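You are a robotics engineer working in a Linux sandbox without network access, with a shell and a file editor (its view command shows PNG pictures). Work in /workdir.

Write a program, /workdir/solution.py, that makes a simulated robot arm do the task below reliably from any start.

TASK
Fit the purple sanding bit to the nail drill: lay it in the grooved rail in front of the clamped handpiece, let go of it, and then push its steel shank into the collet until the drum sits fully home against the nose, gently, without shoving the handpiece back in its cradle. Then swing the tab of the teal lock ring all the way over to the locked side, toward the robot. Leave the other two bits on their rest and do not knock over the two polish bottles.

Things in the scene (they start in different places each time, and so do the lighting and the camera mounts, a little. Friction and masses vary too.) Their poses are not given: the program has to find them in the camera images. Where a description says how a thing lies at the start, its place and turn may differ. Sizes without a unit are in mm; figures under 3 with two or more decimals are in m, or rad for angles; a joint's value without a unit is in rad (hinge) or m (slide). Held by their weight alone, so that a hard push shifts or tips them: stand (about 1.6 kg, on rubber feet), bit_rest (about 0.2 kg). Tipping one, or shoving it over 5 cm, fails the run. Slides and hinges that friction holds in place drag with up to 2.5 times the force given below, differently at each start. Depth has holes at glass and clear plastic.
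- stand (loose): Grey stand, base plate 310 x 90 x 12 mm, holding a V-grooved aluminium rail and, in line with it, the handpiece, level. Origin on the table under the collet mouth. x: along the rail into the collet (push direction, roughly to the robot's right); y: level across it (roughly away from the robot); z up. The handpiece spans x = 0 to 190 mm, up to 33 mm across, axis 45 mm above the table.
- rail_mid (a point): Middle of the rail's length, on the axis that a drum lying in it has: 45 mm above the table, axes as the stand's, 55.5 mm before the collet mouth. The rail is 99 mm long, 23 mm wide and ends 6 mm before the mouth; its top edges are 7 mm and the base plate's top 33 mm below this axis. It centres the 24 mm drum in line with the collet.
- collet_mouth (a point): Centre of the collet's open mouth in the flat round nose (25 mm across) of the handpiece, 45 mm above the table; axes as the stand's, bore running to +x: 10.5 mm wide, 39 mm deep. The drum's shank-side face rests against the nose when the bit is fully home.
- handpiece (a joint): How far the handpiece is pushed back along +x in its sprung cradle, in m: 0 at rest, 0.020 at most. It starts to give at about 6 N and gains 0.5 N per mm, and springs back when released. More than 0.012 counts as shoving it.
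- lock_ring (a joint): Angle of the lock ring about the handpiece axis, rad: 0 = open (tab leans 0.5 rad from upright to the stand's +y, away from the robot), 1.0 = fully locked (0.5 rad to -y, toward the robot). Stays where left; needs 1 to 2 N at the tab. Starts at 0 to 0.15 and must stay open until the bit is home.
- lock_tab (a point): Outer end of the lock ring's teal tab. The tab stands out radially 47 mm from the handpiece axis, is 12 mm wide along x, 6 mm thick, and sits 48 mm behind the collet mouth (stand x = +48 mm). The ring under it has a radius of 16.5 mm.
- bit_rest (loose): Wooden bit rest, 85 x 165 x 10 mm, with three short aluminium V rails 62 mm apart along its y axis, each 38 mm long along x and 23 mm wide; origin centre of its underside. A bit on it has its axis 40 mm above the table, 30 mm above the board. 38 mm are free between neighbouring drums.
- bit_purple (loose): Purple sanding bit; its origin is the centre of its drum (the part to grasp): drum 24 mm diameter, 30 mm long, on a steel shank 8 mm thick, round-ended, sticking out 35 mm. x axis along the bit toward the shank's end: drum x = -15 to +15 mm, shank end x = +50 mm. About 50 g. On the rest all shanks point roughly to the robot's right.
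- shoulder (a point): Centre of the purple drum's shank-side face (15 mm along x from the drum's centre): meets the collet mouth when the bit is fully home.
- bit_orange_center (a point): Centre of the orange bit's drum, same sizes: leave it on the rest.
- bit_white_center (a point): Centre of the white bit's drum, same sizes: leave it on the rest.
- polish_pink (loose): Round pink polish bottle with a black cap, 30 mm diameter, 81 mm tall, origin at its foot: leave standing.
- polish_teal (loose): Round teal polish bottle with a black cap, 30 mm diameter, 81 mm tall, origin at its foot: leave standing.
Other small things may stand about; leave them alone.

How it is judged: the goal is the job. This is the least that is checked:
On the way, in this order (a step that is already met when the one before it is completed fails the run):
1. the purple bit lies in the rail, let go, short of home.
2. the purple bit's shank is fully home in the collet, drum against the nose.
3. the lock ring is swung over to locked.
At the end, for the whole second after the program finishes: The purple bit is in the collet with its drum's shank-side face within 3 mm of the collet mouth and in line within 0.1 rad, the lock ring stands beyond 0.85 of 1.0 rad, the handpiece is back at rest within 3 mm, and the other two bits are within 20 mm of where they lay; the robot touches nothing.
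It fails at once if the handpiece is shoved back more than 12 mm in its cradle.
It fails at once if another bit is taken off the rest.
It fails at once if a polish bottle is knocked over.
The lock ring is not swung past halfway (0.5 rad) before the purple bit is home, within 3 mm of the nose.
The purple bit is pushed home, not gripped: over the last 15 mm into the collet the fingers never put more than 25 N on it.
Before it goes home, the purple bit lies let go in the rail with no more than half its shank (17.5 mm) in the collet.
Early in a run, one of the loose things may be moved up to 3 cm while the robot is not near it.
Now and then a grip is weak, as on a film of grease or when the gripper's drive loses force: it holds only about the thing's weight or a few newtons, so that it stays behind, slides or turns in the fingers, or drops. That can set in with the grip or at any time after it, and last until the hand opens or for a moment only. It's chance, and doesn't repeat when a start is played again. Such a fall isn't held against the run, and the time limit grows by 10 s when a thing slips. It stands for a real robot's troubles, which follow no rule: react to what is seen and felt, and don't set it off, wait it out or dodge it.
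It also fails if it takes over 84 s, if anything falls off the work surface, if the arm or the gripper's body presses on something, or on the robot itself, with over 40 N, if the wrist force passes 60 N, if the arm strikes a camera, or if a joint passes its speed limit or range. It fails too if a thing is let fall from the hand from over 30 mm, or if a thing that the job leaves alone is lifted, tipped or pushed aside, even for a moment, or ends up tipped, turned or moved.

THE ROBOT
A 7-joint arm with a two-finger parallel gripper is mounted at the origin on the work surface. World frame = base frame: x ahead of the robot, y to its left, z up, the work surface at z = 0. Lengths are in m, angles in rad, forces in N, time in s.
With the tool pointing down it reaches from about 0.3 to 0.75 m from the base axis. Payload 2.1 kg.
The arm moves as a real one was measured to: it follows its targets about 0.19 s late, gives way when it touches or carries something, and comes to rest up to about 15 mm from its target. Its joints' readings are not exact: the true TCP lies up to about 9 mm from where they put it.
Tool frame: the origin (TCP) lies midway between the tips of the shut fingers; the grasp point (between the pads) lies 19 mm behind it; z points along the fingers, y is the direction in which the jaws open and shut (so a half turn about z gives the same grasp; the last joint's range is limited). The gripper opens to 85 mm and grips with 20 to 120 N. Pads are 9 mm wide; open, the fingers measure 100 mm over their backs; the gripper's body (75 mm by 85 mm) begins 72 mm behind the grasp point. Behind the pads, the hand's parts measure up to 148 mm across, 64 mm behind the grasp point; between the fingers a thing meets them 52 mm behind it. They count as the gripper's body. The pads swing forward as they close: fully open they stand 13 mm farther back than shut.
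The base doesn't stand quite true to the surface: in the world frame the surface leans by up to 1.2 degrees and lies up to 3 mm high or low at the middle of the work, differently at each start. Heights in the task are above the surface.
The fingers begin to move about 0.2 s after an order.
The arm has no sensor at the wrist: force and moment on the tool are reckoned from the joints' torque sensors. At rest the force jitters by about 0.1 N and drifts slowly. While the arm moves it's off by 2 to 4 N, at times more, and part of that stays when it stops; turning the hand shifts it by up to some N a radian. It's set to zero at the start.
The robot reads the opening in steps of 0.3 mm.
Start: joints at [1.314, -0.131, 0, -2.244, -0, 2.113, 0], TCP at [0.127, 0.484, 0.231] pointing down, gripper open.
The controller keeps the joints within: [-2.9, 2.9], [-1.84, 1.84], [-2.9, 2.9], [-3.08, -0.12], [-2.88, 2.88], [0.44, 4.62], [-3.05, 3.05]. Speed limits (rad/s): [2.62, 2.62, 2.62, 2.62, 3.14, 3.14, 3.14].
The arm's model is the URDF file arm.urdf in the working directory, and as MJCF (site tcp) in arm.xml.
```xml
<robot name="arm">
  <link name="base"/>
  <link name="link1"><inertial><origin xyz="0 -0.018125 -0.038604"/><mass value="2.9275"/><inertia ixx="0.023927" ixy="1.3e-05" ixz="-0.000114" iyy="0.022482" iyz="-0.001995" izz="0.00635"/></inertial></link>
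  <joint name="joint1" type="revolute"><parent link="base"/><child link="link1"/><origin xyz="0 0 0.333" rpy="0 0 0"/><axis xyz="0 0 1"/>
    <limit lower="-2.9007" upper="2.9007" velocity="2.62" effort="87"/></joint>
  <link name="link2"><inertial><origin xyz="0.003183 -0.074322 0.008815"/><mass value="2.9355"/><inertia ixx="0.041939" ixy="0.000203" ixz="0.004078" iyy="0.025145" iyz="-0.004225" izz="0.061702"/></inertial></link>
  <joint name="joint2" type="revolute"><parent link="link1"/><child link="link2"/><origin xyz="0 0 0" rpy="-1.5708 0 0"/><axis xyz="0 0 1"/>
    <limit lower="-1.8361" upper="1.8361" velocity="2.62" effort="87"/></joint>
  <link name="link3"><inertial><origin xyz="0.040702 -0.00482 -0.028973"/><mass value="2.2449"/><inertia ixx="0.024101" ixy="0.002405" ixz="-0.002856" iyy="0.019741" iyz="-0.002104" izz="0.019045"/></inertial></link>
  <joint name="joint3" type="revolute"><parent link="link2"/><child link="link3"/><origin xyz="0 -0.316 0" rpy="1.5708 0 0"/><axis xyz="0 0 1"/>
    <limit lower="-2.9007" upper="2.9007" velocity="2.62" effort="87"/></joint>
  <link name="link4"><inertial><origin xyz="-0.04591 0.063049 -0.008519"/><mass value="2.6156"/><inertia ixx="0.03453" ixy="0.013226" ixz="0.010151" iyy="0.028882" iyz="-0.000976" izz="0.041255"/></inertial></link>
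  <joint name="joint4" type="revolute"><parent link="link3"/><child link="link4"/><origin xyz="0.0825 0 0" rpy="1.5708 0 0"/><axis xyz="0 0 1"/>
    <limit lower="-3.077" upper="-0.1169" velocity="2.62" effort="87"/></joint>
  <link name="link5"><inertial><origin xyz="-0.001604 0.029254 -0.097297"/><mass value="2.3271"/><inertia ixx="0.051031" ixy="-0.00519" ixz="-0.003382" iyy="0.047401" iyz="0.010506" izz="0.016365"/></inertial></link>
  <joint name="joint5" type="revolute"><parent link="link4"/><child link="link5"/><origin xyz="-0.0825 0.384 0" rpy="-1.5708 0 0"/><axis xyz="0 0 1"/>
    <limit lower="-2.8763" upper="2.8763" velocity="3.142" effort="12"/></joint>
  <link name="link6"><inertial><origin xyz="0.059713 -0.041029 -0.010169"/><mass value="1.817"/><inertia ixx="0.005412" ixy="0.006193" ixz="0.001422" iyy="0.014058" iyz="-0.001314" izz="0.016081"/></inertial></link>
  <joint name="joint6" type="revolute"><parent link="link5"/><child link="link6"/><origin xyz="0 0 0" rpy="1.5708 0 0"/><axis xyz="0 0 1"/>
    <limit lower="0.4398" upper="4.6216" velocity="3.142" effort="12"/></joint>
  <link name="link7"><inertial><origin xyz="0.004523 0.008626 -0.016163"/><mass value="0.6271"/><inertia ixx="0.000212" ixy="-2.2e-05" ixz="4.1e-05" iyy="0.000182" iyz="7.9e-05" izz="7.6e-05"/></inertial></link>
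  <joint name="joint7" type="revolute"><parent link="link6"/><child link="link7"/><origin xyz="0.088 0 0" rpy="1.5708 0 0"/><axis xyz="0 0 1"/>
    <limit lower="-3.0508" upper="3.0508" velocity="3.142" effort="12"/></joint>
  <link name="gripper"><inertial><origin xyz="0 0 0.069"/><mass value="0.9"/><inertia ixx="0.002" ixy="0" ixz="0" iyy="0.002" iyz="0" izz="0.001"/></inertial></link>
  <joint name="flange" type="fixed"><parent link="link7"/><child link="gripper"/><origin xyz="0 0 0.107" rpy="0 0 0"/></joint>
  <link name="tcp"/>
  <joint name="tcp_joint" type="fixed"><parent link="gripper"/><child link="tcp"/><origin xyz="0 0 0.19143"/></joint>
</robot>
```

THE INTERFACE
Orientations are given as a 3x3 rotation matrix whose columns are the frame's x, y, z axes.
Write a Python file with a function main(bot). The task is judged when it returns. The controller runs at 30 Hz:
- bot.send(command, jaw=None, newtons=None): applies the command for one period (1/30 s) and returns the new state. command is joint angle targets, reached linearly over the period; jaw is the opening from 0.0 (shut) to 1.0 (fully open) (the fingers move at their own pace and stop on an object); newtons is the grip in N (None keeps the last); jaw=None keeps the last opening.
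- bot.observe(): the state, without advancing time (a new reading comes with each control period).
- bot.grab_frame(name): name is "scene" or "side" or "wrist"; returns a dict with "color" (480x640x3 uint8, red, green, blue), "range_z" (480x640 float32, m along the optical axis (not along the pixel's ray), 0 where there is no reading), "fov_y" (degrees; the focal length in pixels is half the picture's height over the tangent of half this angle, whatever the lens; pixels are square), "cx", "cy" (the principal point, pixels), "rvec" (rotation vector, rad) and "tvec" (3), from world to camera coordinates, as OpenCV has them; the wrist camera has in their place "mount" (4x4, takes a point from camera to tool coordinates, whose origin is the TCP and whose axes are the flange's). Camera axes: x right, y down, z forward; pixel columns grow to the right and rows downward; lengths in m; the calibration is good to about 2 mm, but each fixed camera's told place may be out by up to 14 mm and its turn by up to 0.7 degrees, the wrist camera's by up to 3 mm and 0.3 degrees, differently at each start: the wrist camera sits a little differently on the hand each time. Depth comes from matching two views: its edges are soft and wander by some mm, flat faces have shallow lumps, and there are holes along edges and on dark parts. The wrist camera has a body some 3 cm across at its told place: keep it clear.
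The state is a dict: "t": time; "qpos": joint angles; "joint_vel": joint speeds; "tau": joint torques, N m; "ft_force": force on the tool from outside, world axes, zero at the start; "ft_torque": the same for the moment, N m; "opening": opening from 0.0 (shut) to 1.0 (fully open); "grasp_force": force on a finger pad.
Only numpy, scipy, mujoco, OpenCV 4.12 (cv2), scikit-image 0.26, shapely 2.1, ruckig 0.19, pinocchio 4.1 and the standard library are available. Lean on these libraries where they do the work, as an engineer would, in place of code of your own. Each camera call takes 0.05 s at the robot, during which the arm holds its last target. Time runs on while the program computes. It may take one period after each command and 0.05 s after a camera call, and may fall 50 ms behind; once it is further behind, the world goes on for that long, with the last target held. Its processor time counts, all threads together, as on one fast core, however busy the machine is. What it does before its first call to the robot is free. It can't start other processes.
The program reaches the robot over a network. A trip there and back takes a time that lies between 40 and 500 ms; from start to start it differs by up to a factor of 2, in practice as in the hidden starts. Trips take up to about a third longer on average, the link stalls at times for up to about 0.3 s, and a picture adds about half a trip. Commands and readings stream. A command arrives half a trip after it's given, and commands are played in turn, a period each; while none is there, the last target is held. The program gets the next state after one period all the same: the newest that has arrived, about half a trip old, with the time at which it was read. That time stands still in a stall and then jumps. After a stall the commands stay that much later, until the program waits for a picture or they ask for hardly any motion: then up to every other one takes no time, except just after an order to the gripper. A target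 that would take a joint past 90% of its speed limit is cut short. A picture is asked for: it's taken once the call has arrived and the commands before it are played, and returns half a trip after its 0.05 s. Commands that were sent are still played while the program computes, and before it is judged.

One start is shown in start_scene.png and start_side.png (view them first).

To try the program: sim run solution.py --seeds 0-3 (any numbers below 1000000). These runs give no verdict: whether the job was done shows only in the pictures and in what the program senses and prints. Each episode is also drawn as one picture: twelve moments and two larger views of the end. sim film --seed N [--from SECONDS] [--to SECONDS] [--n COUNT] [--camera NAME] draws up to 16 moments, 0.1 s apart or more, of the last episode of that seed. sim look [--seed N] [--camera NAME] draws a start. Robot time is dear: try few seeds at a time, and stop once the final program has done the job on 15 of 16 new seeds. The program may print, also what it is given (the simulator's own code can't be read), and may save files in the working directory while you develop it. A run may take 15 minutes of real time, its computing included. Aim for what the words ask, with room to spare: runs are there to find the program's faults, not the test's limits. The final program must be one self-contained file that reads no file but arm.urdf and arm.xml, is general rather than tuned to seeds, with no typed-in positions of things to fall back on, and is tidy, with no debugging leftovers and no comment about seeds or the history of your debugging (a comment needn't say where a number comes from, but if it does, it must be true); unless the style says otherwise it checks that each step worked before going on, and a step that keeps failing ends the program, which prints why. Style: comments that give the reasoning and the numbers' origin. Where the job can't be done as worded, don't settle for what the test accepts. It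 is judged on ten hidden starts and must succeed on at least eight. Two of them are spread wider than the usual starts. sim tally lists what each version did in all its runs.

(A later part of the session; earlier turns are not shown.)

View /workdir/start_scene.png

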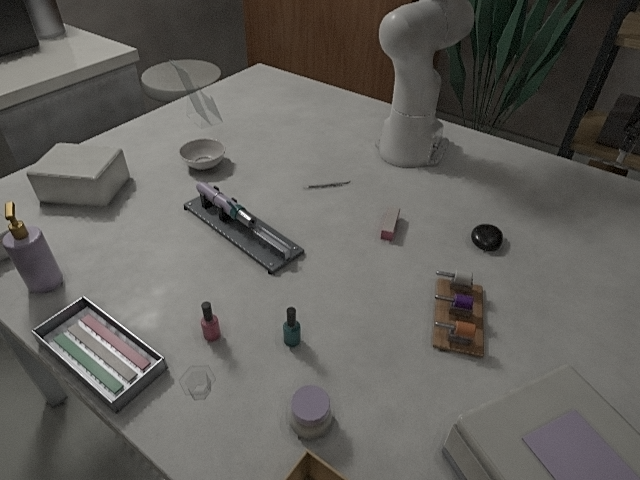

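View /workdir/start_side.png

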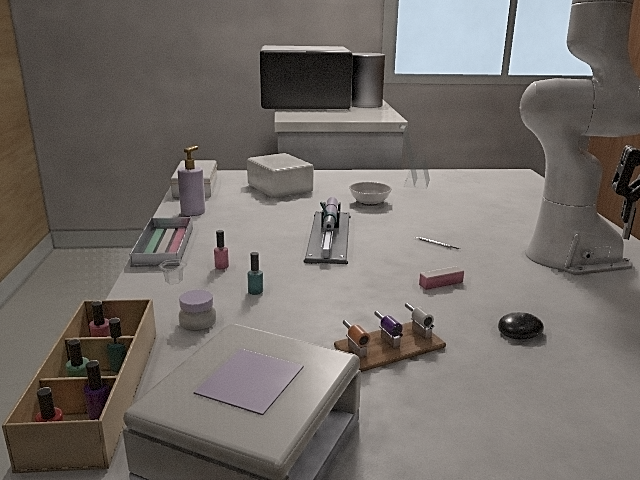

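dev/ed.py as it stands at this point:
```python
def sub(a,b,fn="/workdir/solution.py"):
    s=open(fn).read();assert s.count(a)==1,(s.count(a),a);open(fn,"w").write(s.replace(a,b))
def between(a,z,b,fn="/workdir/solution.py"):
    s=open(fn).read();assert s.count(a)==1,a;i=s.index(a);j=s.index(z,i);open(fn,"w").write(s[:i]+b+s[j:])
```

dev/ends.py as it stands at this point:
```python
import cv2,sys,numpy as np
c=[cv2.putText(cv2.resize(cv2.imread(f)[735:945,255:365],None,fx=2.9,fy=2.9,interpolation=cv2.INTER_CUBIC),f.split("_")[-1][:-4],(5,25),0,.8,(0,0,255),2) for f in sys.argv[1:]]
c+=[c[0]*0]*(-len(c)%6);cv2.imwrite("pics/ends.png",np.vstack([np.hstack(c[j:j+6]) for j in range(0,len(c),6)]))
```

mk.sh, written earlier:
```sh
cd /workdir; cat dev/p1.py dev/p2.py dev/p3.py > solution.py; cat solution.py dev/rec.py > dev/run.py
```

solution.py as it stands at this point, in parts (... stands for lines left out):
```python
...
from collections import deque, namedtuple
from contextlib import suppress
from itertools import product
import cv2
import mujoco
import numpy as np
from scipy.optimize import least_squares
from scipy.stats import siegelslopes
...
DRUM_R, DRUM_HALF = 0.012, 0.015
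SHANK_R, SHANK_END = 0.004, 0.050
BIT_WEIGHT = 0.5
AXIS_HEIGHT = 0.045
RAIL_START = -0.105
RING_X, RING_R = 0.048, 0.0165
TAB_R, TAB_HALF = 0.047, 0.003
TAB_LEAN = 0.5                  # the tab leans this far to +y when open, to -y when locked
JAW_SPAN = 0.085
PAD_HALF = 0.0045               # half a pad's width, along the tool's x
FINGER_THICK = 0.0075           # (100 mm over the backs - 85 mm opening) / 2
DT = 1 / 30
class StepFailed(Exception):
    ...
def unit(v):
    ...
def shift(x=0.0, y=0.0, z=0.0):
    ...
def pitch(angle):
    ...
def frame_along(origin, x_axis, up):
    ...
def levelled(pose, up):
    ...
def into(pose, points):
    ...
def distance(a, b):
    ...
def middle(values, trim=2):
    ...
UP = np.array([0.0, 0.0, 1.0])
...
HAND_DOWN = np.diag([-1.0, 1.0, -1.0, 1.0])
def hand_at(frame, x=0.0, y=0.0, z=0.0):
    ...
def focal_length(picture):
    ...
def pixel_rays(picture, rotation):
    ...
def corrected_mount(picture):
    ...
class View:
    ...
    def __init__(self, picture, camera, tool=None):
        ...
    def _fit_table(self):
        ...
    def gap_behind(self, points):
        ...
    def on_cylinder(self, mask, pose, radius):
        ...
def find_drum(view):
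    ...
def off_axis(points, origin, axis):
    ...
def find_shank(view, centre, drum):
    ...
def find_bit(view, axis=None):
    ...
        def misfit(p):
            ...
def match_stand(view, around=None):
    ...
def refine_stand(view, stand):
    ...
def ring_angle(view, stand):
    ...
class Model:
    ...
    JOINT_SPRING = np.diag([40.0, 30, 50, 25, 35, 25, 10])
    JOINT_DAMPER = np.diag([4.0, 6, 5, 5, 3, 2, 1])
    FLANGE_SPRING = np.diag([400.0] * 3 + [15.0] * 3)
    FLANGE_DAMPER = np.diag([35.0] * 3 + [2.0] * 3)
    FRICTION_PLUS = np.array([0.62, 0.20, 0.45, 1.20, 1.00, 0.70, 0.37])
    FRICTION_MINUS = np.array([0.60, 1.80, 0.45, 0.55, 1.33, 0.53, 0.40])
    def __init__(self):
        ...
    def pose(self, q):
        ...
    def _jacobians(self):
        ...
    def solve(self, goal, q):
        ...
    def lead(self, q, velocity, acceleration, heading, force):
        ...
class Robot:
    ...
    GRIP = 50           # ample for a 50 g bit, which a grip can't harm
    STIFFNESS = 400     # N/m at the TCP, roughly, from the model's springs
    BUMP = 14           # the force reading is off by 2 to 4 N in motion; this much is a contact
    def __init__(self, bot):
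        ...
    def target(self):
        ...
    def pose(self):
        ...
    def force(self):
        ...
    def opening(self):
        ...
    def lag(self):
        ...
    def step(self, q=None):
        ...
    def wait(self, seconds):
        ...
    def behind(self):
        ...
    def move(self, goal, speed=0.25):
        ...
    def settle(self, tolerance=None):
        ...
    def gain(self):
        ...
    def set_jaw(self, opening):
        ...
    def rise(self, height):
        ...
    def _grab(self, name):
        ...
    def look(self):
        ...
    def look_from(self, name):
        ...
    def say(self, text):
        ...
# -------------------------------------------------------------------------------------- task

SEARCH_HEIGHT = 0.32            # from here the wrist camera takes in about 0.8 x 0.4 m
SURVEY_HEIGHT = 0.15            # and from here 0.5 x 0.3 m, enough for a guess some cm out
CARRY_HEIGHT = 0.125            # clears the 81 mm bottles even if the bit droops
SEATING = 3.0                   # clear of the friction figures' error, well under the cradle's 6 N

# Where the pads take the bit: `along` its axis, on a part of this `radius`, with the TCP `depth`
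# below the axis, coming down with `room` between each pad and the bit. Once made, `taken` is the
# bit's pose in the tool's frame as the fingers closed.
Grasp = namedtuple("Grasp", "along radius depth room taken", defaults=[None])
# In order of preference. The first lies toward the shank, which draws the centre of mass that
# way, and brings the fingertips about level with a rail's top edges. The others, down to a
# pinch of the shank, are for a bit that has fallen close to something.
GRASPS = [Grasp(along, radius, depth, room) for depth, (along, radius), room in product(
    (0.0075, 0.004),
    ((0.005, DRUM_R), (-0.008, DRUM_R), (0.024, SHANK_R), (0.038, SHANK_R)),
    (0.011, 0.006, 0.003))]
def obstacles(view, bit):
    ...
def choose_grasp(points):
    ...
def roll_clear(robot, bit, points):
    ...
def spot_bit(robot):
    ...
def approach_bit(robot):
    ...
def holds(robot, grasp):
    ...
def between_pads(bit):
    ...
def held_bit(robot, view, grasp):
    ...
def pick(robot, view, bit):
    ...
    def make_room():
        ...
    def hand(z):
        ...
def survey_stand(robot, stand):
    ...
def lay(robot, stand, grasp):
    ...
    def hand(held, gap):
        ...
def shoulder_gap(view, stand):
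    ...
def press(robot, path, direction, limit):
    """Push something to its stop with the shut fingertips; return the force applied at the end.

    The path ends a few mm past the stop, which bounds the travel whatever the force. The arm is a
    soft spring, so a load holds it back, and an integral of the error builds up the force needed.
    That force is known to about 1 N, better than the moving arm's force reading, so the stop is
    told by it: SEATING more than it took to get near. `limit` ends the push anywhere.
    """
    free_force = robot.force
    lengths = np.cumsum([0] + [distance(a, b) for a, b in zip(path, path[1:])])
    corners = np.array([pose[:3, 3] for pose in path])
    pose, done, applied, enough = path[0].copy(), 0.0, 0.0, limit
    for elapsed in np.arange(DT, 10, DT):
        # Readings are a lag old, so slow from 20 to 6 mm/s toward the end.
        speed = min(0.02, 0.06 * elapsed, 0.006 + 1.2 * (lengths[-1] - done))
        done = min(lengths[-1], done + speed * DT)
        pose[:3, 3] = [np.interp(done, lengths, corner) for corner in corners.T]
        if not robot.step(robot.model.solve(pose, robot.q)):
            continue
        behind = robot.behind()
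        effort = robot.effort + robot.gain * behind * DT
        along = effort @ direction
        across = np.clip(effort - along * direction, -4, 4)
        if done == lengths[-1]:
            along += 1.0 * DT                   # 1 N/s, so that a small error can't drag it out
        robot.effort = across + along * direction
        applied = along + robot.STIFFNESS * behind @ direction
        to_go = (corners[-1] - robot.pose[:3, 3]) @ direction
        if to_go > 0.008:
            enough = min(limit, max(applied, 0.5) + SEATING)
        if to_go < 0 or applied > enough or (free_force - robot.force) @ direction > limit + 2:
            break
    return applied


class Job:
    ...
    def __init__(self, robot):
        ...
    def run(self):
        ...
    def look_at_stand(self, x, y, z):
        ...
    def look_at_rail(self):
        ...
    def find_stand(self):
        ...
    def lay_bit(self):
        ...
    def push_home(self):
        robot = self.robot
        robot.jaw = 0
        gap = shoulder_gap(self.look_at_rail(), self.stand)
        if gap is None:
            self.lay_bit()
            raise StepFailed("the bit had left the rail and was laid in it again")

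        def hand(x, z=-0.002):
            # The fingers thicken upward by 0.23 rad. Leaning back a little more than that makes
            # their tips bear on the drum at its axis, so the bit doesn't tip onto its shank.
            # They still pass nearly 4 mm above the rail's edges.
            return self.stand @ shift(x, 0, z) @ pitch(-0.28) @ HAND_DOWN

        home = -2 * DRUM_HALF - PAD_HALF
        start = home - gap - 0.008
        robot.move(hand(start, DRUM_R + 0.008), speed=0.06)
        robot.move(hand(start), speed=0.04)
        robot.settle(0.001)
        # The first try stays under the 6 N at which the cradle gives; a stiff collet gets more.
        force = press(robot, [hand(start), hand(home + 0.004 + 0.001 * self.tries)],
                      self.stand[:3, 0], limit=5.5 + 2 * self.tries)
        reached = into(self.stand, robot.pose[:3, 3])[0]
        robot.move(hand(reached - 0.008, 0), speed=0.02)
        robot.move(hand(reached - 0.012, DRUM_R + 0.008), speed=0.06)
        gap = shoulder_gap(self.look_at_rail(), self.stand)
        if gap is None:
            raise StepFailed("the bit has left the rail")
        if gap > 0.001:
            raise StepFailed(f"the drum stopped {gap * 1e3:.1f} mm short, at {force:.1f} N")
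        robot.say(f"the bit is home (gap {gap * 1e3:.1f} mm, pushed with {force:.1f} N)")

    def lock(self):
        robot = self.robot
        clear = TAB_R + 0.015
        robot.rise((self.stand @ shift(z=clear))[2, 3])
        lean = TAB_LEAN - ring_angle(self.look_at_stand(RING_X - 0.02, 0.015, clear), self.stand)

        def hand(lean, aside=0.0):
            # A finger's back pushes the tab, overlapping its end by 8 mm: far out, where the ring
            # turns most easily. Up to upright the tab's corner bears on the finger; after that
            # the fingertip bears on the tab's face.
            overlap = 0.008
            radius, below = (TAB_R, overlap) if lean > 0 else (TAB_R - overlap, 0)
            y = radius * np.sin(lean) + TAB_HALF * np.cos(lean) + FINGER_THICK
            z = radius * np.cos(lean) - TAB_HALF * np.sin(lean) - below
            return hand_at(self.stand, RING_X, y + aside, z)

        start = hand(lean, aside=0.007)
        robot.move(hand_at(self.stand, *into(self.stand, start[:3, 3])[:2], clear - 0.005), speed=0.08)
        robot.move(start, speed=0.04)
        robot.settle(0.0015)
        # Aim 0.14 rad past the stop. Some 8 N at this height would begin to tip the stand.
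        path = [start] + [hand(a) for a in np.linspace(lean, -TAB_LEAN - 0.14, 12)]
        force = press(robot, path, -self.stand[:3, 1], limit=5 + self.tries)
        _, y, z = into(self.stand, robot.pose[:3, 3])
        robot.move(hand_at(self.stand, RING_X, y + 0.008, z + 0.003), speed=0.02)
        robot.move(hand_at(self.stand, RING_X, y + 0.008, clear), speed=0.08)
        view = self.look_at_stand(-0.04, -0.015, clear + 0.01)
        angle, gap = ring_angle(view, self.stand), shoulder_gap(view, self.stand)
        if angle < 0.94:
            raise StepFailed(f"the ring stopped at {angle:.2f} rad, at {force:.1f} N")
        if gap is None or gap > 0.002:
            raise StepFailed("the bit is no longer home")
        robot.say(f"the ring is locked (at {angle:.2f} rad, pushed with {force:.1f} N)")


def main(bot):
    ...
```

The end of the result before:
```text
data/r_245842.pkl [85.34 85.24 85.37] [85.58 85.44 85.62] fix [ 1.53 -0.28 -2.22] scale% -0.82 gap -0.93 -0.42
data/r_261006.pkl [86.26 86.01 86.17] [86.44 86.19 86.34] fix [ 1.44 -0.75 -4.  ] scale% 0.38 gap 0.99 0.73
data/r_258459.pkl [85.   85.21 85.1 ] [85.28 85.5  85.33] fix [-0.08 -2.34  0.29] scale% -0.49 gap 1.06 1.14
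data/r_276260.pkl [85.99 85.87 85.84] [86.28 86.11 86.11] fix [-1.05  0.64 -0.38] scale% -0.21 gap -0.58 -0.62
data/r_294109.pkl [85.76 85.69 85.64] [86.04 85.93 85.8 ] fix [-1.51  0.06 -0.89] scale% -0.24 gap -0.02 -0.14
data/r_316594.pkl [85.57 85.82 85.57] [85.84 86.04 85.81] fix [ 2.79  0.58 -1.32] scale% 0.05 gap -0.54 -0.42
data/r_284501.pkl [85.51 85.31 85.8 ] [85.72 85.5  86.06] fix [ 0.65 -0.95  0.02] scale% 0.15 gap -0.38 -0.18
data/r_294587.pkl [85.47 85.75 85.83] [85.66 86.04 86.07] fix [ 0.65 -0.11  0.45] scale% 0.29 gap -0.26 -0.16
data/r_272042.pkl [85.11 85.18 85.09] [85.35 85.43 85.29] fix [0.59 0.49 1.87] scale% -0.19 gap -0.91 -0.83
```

```bash
cd /workdir; cat > /tmp/e.py <<'E'
import sys;sys.path.insert(0,"dev")
from ed import *
sub('''        if gap > 0.001:
            raise StepFailed(f"the drum stopped {gap * 1e3:.1f} mm short, at {force:.1f} N")
''','''        if gap > NO_GAP or force < SEATING:     # home must be both seen and felt
            raise StepFailed(f"the drum is not seated (gap {gap * 1e3:.1f} mm, {force:.1f} N)")
''')
sub("gap is None or gap > 0.002","gap is None or gap > NO_GAP")
sub("\n# Where the pads take","NO_GAP = 0.002                  # drums that sat flush have read as gaps of -1 to 1 mm\n\n# Where the pads take")
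sub("if to_go > 0.008:","if to_go > 0.011:                       # surely short of the stop")
E
python /tmp/e.py; sh dev/mk.sh; sim run solution.py --seeds 200-207 | tee /tmp/o1; python dev/ends.py $(awk '/drawn/{print $NF}' /tmp/o1)
```

View /workdir/pics/ends.png

```text
seed 200: ran (44.31 s, 0.4 s of it while the program computed)
  peaks (forces smoothed over 0.04 s; joint_speed as a share of its limit): {'wrist_N': 5.65, 'joint_speed': 0.48}
  printed:
     16.9 s  the bit lies in the rail
     26.2 s  the bit is home (gap 0.2 mm, pushed with 3.5 N)
     35.1 s  lock: the ring stopped at 0.62 rad, at 5.2 N
     42.9 s  the ring is locked (at 1.00 rad, pushed with 6.0 N)
     42.9 s  done: the bit is home and the ring is locked
seed 201: ran (38.56 s, 0.47 s of it while the program computed)
  peaks (forces smoothed over 0.04 s; joint_speed as a share of its limit): {'wrist_N': 5.16, 'joint_speed': 0.49}
  printed:
     18.3 s  the bit lies in the rail
     27.3 s  the bit is home (gap -0.1 mm, pushed with 4.0 N)
     37.1 s  the ring is locked (at 1.02 rad, pushed with 4.9 N)
     37.1 s  done: the bit is home and the ring is locked
seed 202: ran (36.11 s, 0.34 s of it while the program computed)
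  peaks (forces smoothed over 0.04 s; joint_speed as a share of its limit): {'wrist_N': 5.43, 'joint_speed': 0.48}
  printed:
     17.1 s  the bit lies in the rail
     25.9 s  the bit is home (gap -0.0 mm, pushed with 3.9 N)
     34.7 s  the ring is locked (at 1.00 rad, pushed with 5.1 N)
     34.7 s  done: the bit is home and the ring is locked
seed 203: ran (35.85 s, 0.38 s of it while the program computed)
  peaks (forces smoothed over 0.04 s; joint_speed as a share of its limit): {'wrist_N': 4.64, 'joint_speed': 0.48}
  printed:
     16.6 s  the bit lies in the rail
     25.3 s  the bit is home (gap 0.1 mm, pushed with 3.8 N)
     34.5 s  the ring is locked (at 1.00 rad, pushed with 5.1 N)
     34.5 s  done: the bit is home and the ring is locked
seed 204: ran (37.33 s, 0.48 s of it while the program computed)
  peaks (forces smoothed over 0.04 s; joint_speed as a share of its limit): {'wrist_N': 5.54, 'joint_speed': 0.48}
  printed:
     18.5 s  the bit lies in the rail
     26.8 s  the bit is home (gap -0.5 mm, pushed with 3.5 N)
     36.0 s  the ring is locked (at 1.00 rad, pushed with 5.0 N)
     36.0 s  done: the bit is home and the ring is locked
seed 205: ran (41.84 s, 0.35 s of it while the program computed)
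  peaks (forces smoothed over 0.04 s; joint_speed as a share of its limit): {'wrist_N': 5.18, 'joint_speed': 0.47}
  printed:
     20.0 s  the bit lies in the rail
     29.2 s  the bit is home (gap -0.8 mm, pushed with 4.7 N)
     40.4 s  the ring is locked (at 1.00 rad, pushed with 5.0 N)
     40.4 s  done: the bit is home and the ring is locked
seed 206: ran (37.63 s, 0.28 s of it while the program computed)
  peaks (forces smoothed over 0.04 s; joint_speed as a share of its limit): {'wrist_N': 5.38, 'joint_speed': 0.49}
  printed:
     17.9 s  the bit lies in the rail
     26.9 s  the bit is home (gap -0.6 mm, pushed with 3.7 N)
     36.2 s  the ring is locked (at 1.01 rad, pushed with 5.1 N)
     36.2 s  done: the bit is home and the ring is locked
seed 207: ran (44.24 s, 0.4 s of it while the program computed)
  peaks (forces smoothed over 0.04 s; joint_speed as a share of its limit): {'wrist_N': 7.02, 'joint_speed': 0.49}
  printed:
      9.8 s  lay_bit: the bit slid or turned in the fingers
     24.2 s  the bit lies in the rail
     33.1 s  the bit is home (gap -0.4 mm, pushed with 3.5 N)
     42.9 s  the ring is locked (at 1.00 rad, pushed with 5.0 N)
     42.9 s  done: the bit is home and the ring is locked
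seed 200 drawn, picture: /workdir/pics/film_32_200.png
seed 201 drawn, picture: /workdir/pics/film_32_201.png
seed 202 drawn, picture: /workdir/pics/film_32_202.png
seed 203 drawn, picture: /workdir/pics/film_32_203.png
seed 204 drawn, picture: /workdir/pics/film_32_204.png
seed 205 drawn, picture: /workdir/pics/film_32_205.png
seed 206 drawn, picture: /workdir/pics/film_32_206.png
seed 207 drawn, picture: /workdir/pics/film_32_207.png
8 run
```

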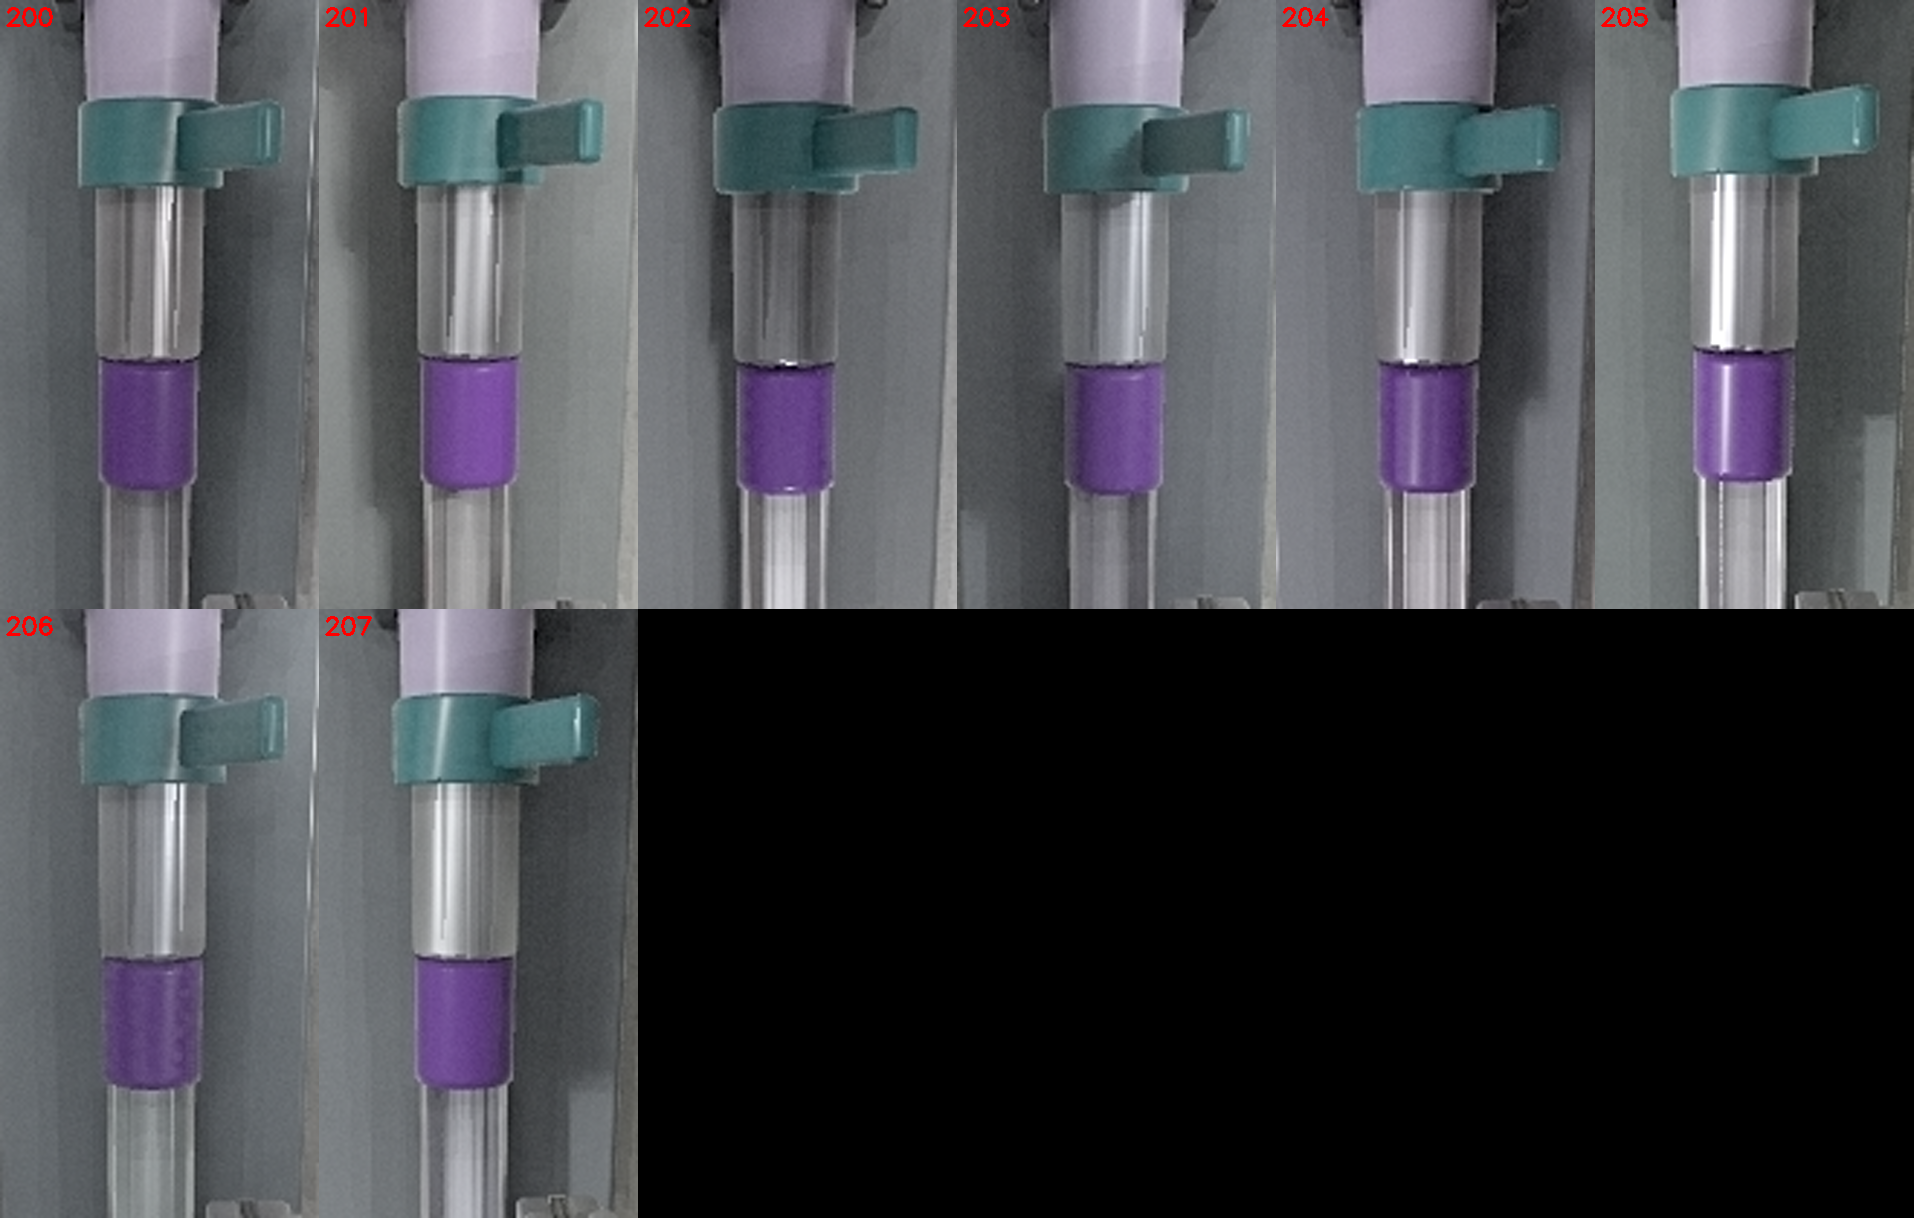

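```bash
cd /workdir; sim run solution.py --seeds 208-215 | tee /tmp/o2; python dev/ends.py $(awk '/drawn/{print $NF}' /tmp/o2)
python - $(awk '/drawn/{print $NF}' /tmp/o1 /tmp/o2) <<'E'
import cv2,sys,numpy as np
c=[]
for f in sys.argv[1:]:
    im=cv2.imread(f);c.append(cv2.putText(np.hstack([im[:225,:300],im[450:675,900:]]),f[-7:-4],(250,20),0,.6,(0,0,255),2))
c+=[c[0]*0]*2;cv2.imwrite("pics/ba.png",np.vstack([np.hstack(c[j:j+3]) for j in range(0,18,3)]))
E
```

View /workdir/pics/ends.png

View /workdir/pics/ba.png

```text
seed 208: ran (35.09 s, 0.28 s of it while the program computed)
  peaks (forces smoothed over 0.04 s; joint_speed as a share of its limit): {'wrist_N': 4.72, 'joint_speed': 0.47}
  printed:
     16.5 s  the bit lies in the rail
     24.8 s  the bit is home (gap -0.3 mm, pushed with 3.6 N)
     33.7 s  the ring is locked (at 1.00 rad, pushed with 5.0 N)
     33.7 s  done: the bit is home and the ring is locked
seed 209: ran (40.58 s, 0.34 s of it while the program computed)
  peaks (forces smoothed over 0.04 s; joint_speed as a share of its limit): {'wrist_N': 5.15, 'joint_speed': 0.49}
  printed:
     19.1 s  the bit lies in the rail
     29.0 s  the bit is home (gap -0.2 mm, pushed with 3.6 N)
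     39.2 s  the ring is locked (at 1.00 rad, pushed with 4.6 N)
     39.2 s  done: the bit is home and the ring is locked
seed 210: ran (42.36 s, 0.33 s of it while the program computed)
  peaks (forces smoothed over 0.04 s; joint_speed as a share of its limit): {'wrist_N': 5.78, 'joint_speed': 0.47}
  printed:
     16.3 s  the bit lies in the rail
     25.3 s  the bit is home (gap -0.3 mm, pushed with 3.6 N)
     33.2 s  lock: the ring stopped at 0.70 rad, at 5.2 N
     41.0 s  the ring is locked (at 1.00 rad, pushed with 6.1 N)
     41.0 s  done: the bit is home and the ring is locked
seed 211: ran (37.7 s, 0.36 s of it while the program computed)
  peaks (forces smoothed over 0.04 s; joint_speed as a share of its limit): {'wrist_N': 6.05, 'joint_speed': 0.49}
  printed:
     18.0 s  the bit lies in the rail
     27.0 s  the bit is home (gap -0.7 mm, pushed with 3.7 N)
     36.3 s  the ring is locked (at 1.00 rad, pushed with 5.1 N)
     36.3 s  done: the bit is home and the ring is locked
seed 212: ran (41.26 s, 0.33 s of it while the program computed)
  peaks (forces smoothed over 0.04 s; joint_speed as a share of its limit): {'wrist_N': 5.97, 'joint_speed': 0.47}
  printed:
     16.0 s  the bit lies in the rail
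     24.6 s  the bit is home (gap -0.4 mm, pushed with 3.7 N)
     31.9 s  lock: the ring stopped at 0.45 rad, at 5.0 N
     39.9 s  the ring is locked (at 1.00 rad, pushed with 6.0 N)
     39.9 s  done: the bit is home and the ring is locked
seed 213: ran (36.08 s, 0.29 s of it while the program computed)
  peaks (forces smoothed over 0.04 s; joint_speed as a share of its limit): {'wrist_N': 5.07, 'joint_speed': 0.48}
  printed:
     16.8 s  the bit lies in the rail
     25.4 s  the bit is home (gap -0.8 mm, pushed with 3.6 N)
     34.7 s  the ring is locked (at 1.00 rad, pushed with 4.7 N)
     34.7 s  done: the bit is home and the ring is locked
seed 214: ran (39.44 s, 0.38 s of it while the program computed)
  peaks (forces smoothed over 0.04 s; joint_speed as a share of its limit): {'wrist_N': 6.41, 'joint_speed': 0.49}
  printed:
     18.1 s  the bit lies in the rail
     27.9 s  the bit is home (gap -0.2 mm, pushed with 3.6 N)
     38.0 s  the ring is locked (at 1.00 rad, pushed with 5.0 N)
     38.0 s  done: the bit is home and the ring is locked
seed 215: ran (43.47 s, 0.33 s of it while the program computed)
  peaks (forces smoothed over 0.04 s; joint_speed as a share of its limit): {'wrist_N': 4.0, 'joint_speed': 0.47}
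  printed:
     17.1 s  the bit lies in the rail
     25.6 s  the bit is home (gap -0.7 mm, pushed with 3.9 N)
     34.9 s  lock: the ring stopped at 0.87 rad, at 5.1 N
     42.1 s  the ring is locked (at 0.98 rad, pushed with 3.6 N)
     42.1 s  done: the bit is home and the ring is locked
seed 208 drawn, picture: /workdir/pics/film_40_208.png
seed 209 drawn, picture: /workdir/pics/film_40_209.png
seed 210 drawn, picture: /workdir/pics/film_40_210.png
seed 211 drawn, picture: /workdir/pics/film_40_211.png
seed 212 drawn, picture: /workdir/pics/film_40_212.png
seed 213 drawn, picture: /workdir/pics/film_40_213.png
seed 214 drawn, picture: /workdir/pics/film_40_214.png
seed 215 drawn, picture: /workdir/pics/film_40_215.png
8 run
```

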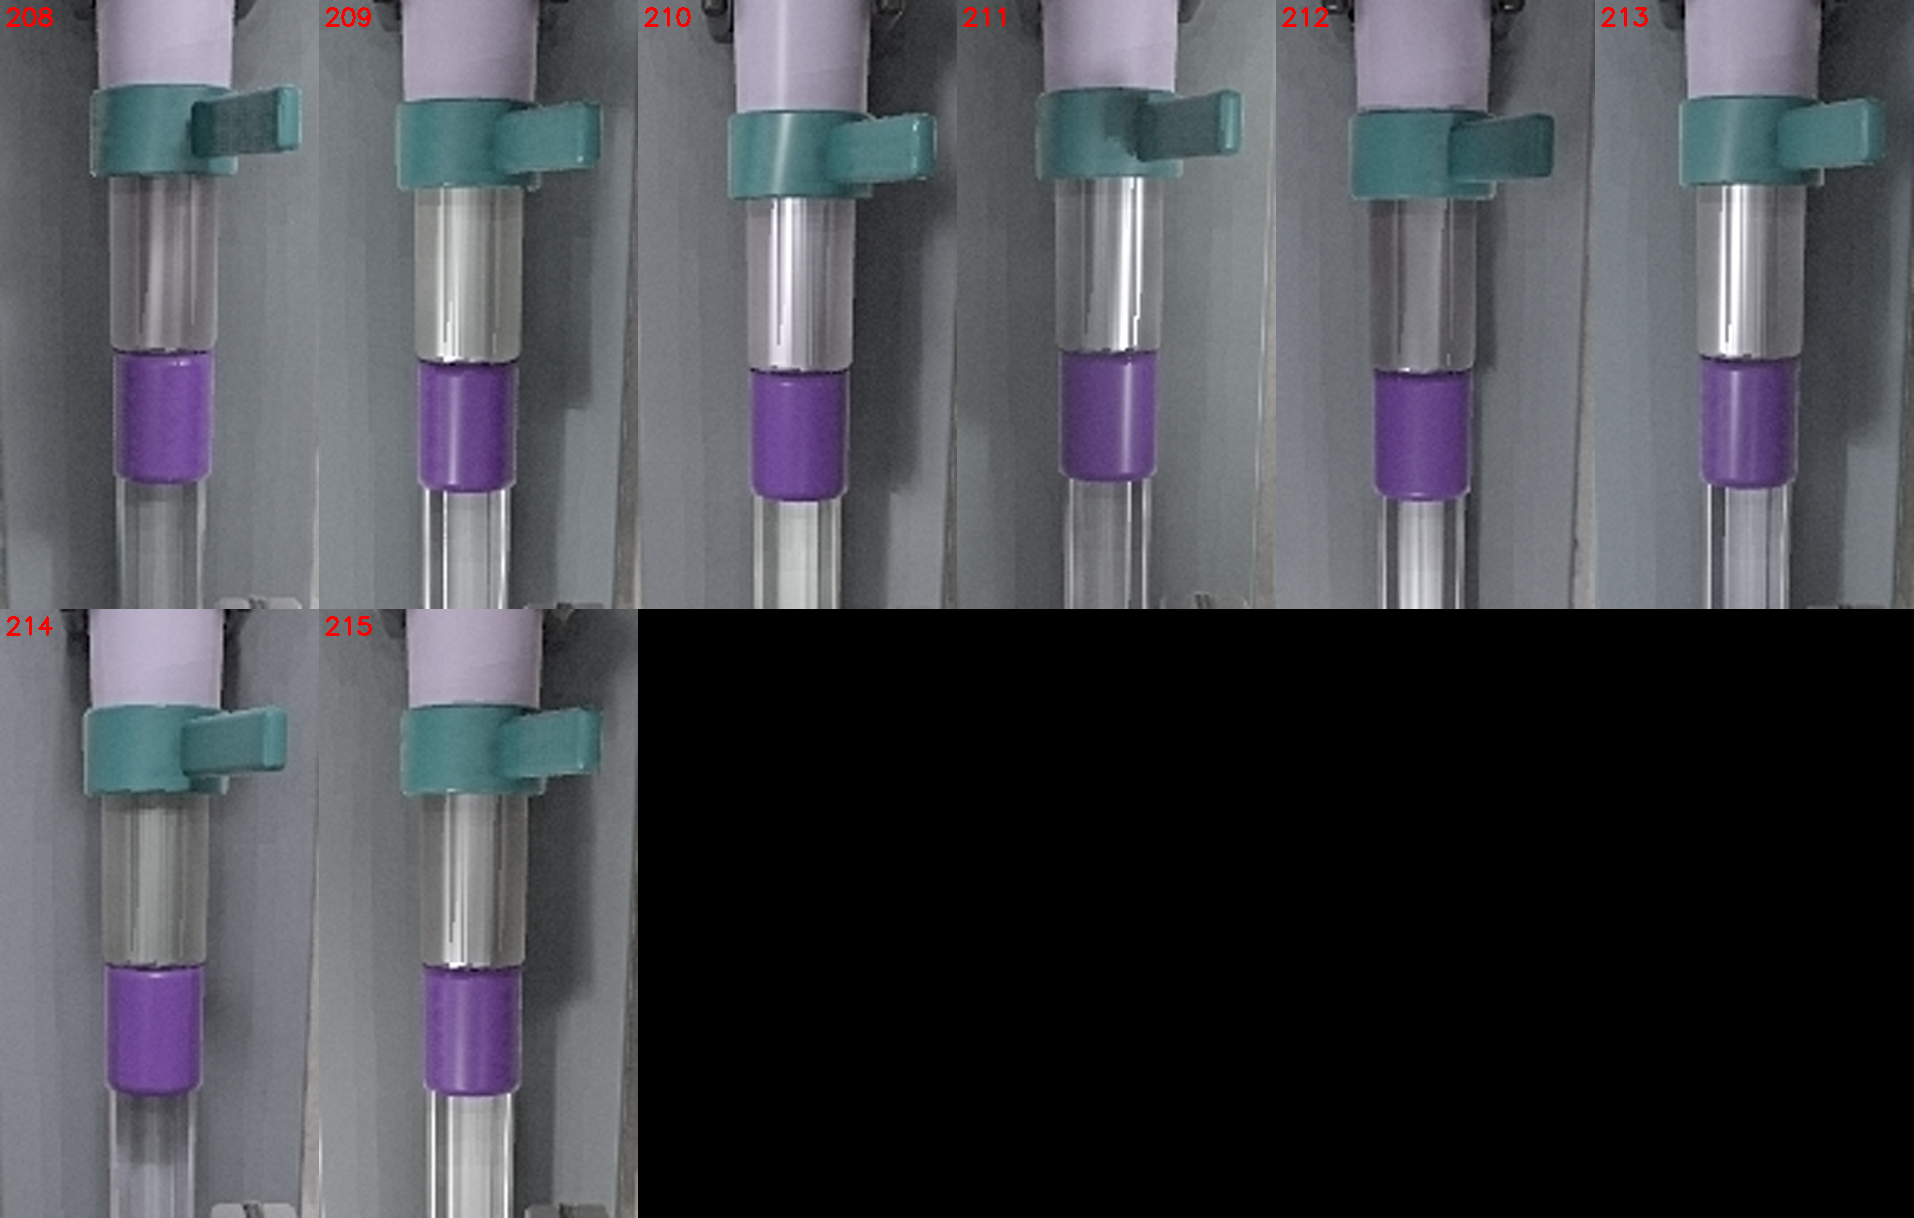

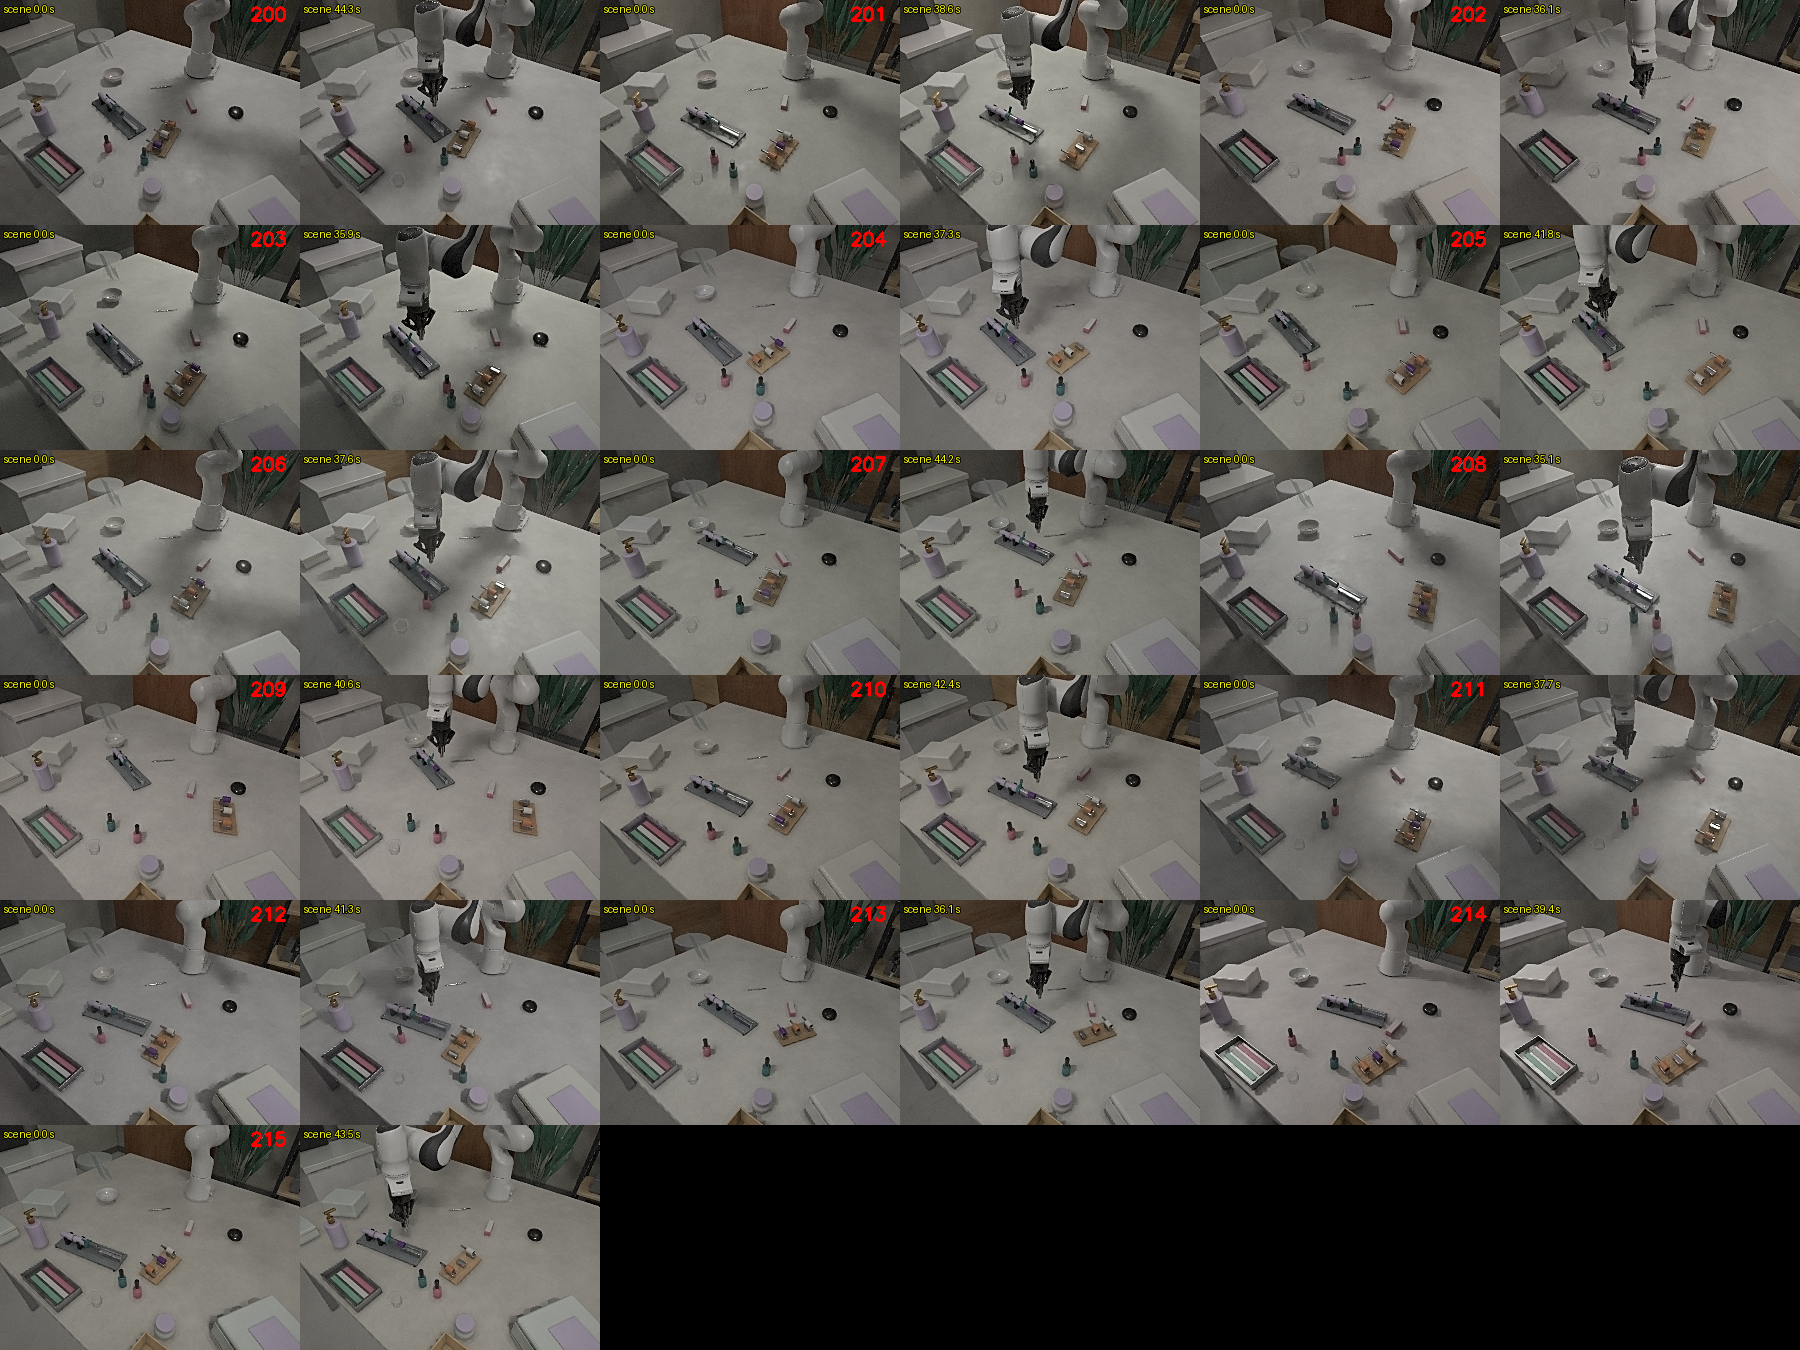

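```bash
cd /workdir; sim tally; grep -n -E "open\(|pickle|print\(|^import|^from" solution.py; wc -l solution.py
```

```text
versions 1-2: 6 runs
version 3, dev/run.py: 1 runs, on seeds 1; peak wrist force 4 N, highest fall 0 mm, largest shift of a thing to be left alone 1 mm
version 4, dev/run.py: 3 runs, on seeds 2-4; peak wrist force 6 N, highest fall 0 mm, largest shift of a thing to be left alone 1 mm
version 5, dev/drop.py: 1 runs, on seeds 5; peak wrist force 7 N, highest fall 83 mm, largest shift of a thing to be left alone 1 mm
version 6, dev/drop.py: 1 runs, on seeds 6; peak wrist force 3 N, highest fall 39 mm, largest shift of a thing to be left alone 1 mm
version 7, dev/drop.py: 1 runs, on seeds 7; peak wrist force 4 N, highest fall 64 mm, largest shift of a thing to be left alone 1 mm
version 8, dev/edge.py: 1 runs, on seeds 0; peak wrist force 13 N, highest fall 1 mm, largest shift of a thing to be left alone 0 mm
version 9, dev/drop.py: 1 runs, on seeds 7; peak wrist force 6 N, highest fall 87 mm, largest shift of a thing to be left alone 1 mm
version 10, dev/drop.py: 1 runs, on seeds 6; peak wrist force 6 N, highest fall 39 mm, largest shift of a thing to be left alone 5 mm
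version 11, dev/edge.py: 1 runs, on seeds 0; peak wrist force 8 N, highest fall 2 mm, largest shift of a thing to be left alone 1 mm
version 12, solution.py: 6 runs, on seeds 100-105; peak wrist force 7 N, highest fall 0 mm, largest shift of a thing to be left alone 0 mm
version 13, dev/run.py: 1 runs, on seeds 102; peak wrist force 7 N, highest fall 0 mm, largest shift of a thing to be left alone 0 mm
version 14, solution.py as it stands: 16 runs, on seeds 200-215; peak wrist force 7 N, highest fall 0 mm, largest shift of a thing to be left alone 1 mm
9:from collections import deque, namedtuple
10:from contextlib import suppress
11:from itertools import product
13:import cv2
14:import mujoco
15:import numpy as np
16:from scipy.optimize import least_squares
17:from scipy.stats import siegelslopes
578:        print(f"{self.state['t']:5.1f} s  {text}")
957 solution.py
```

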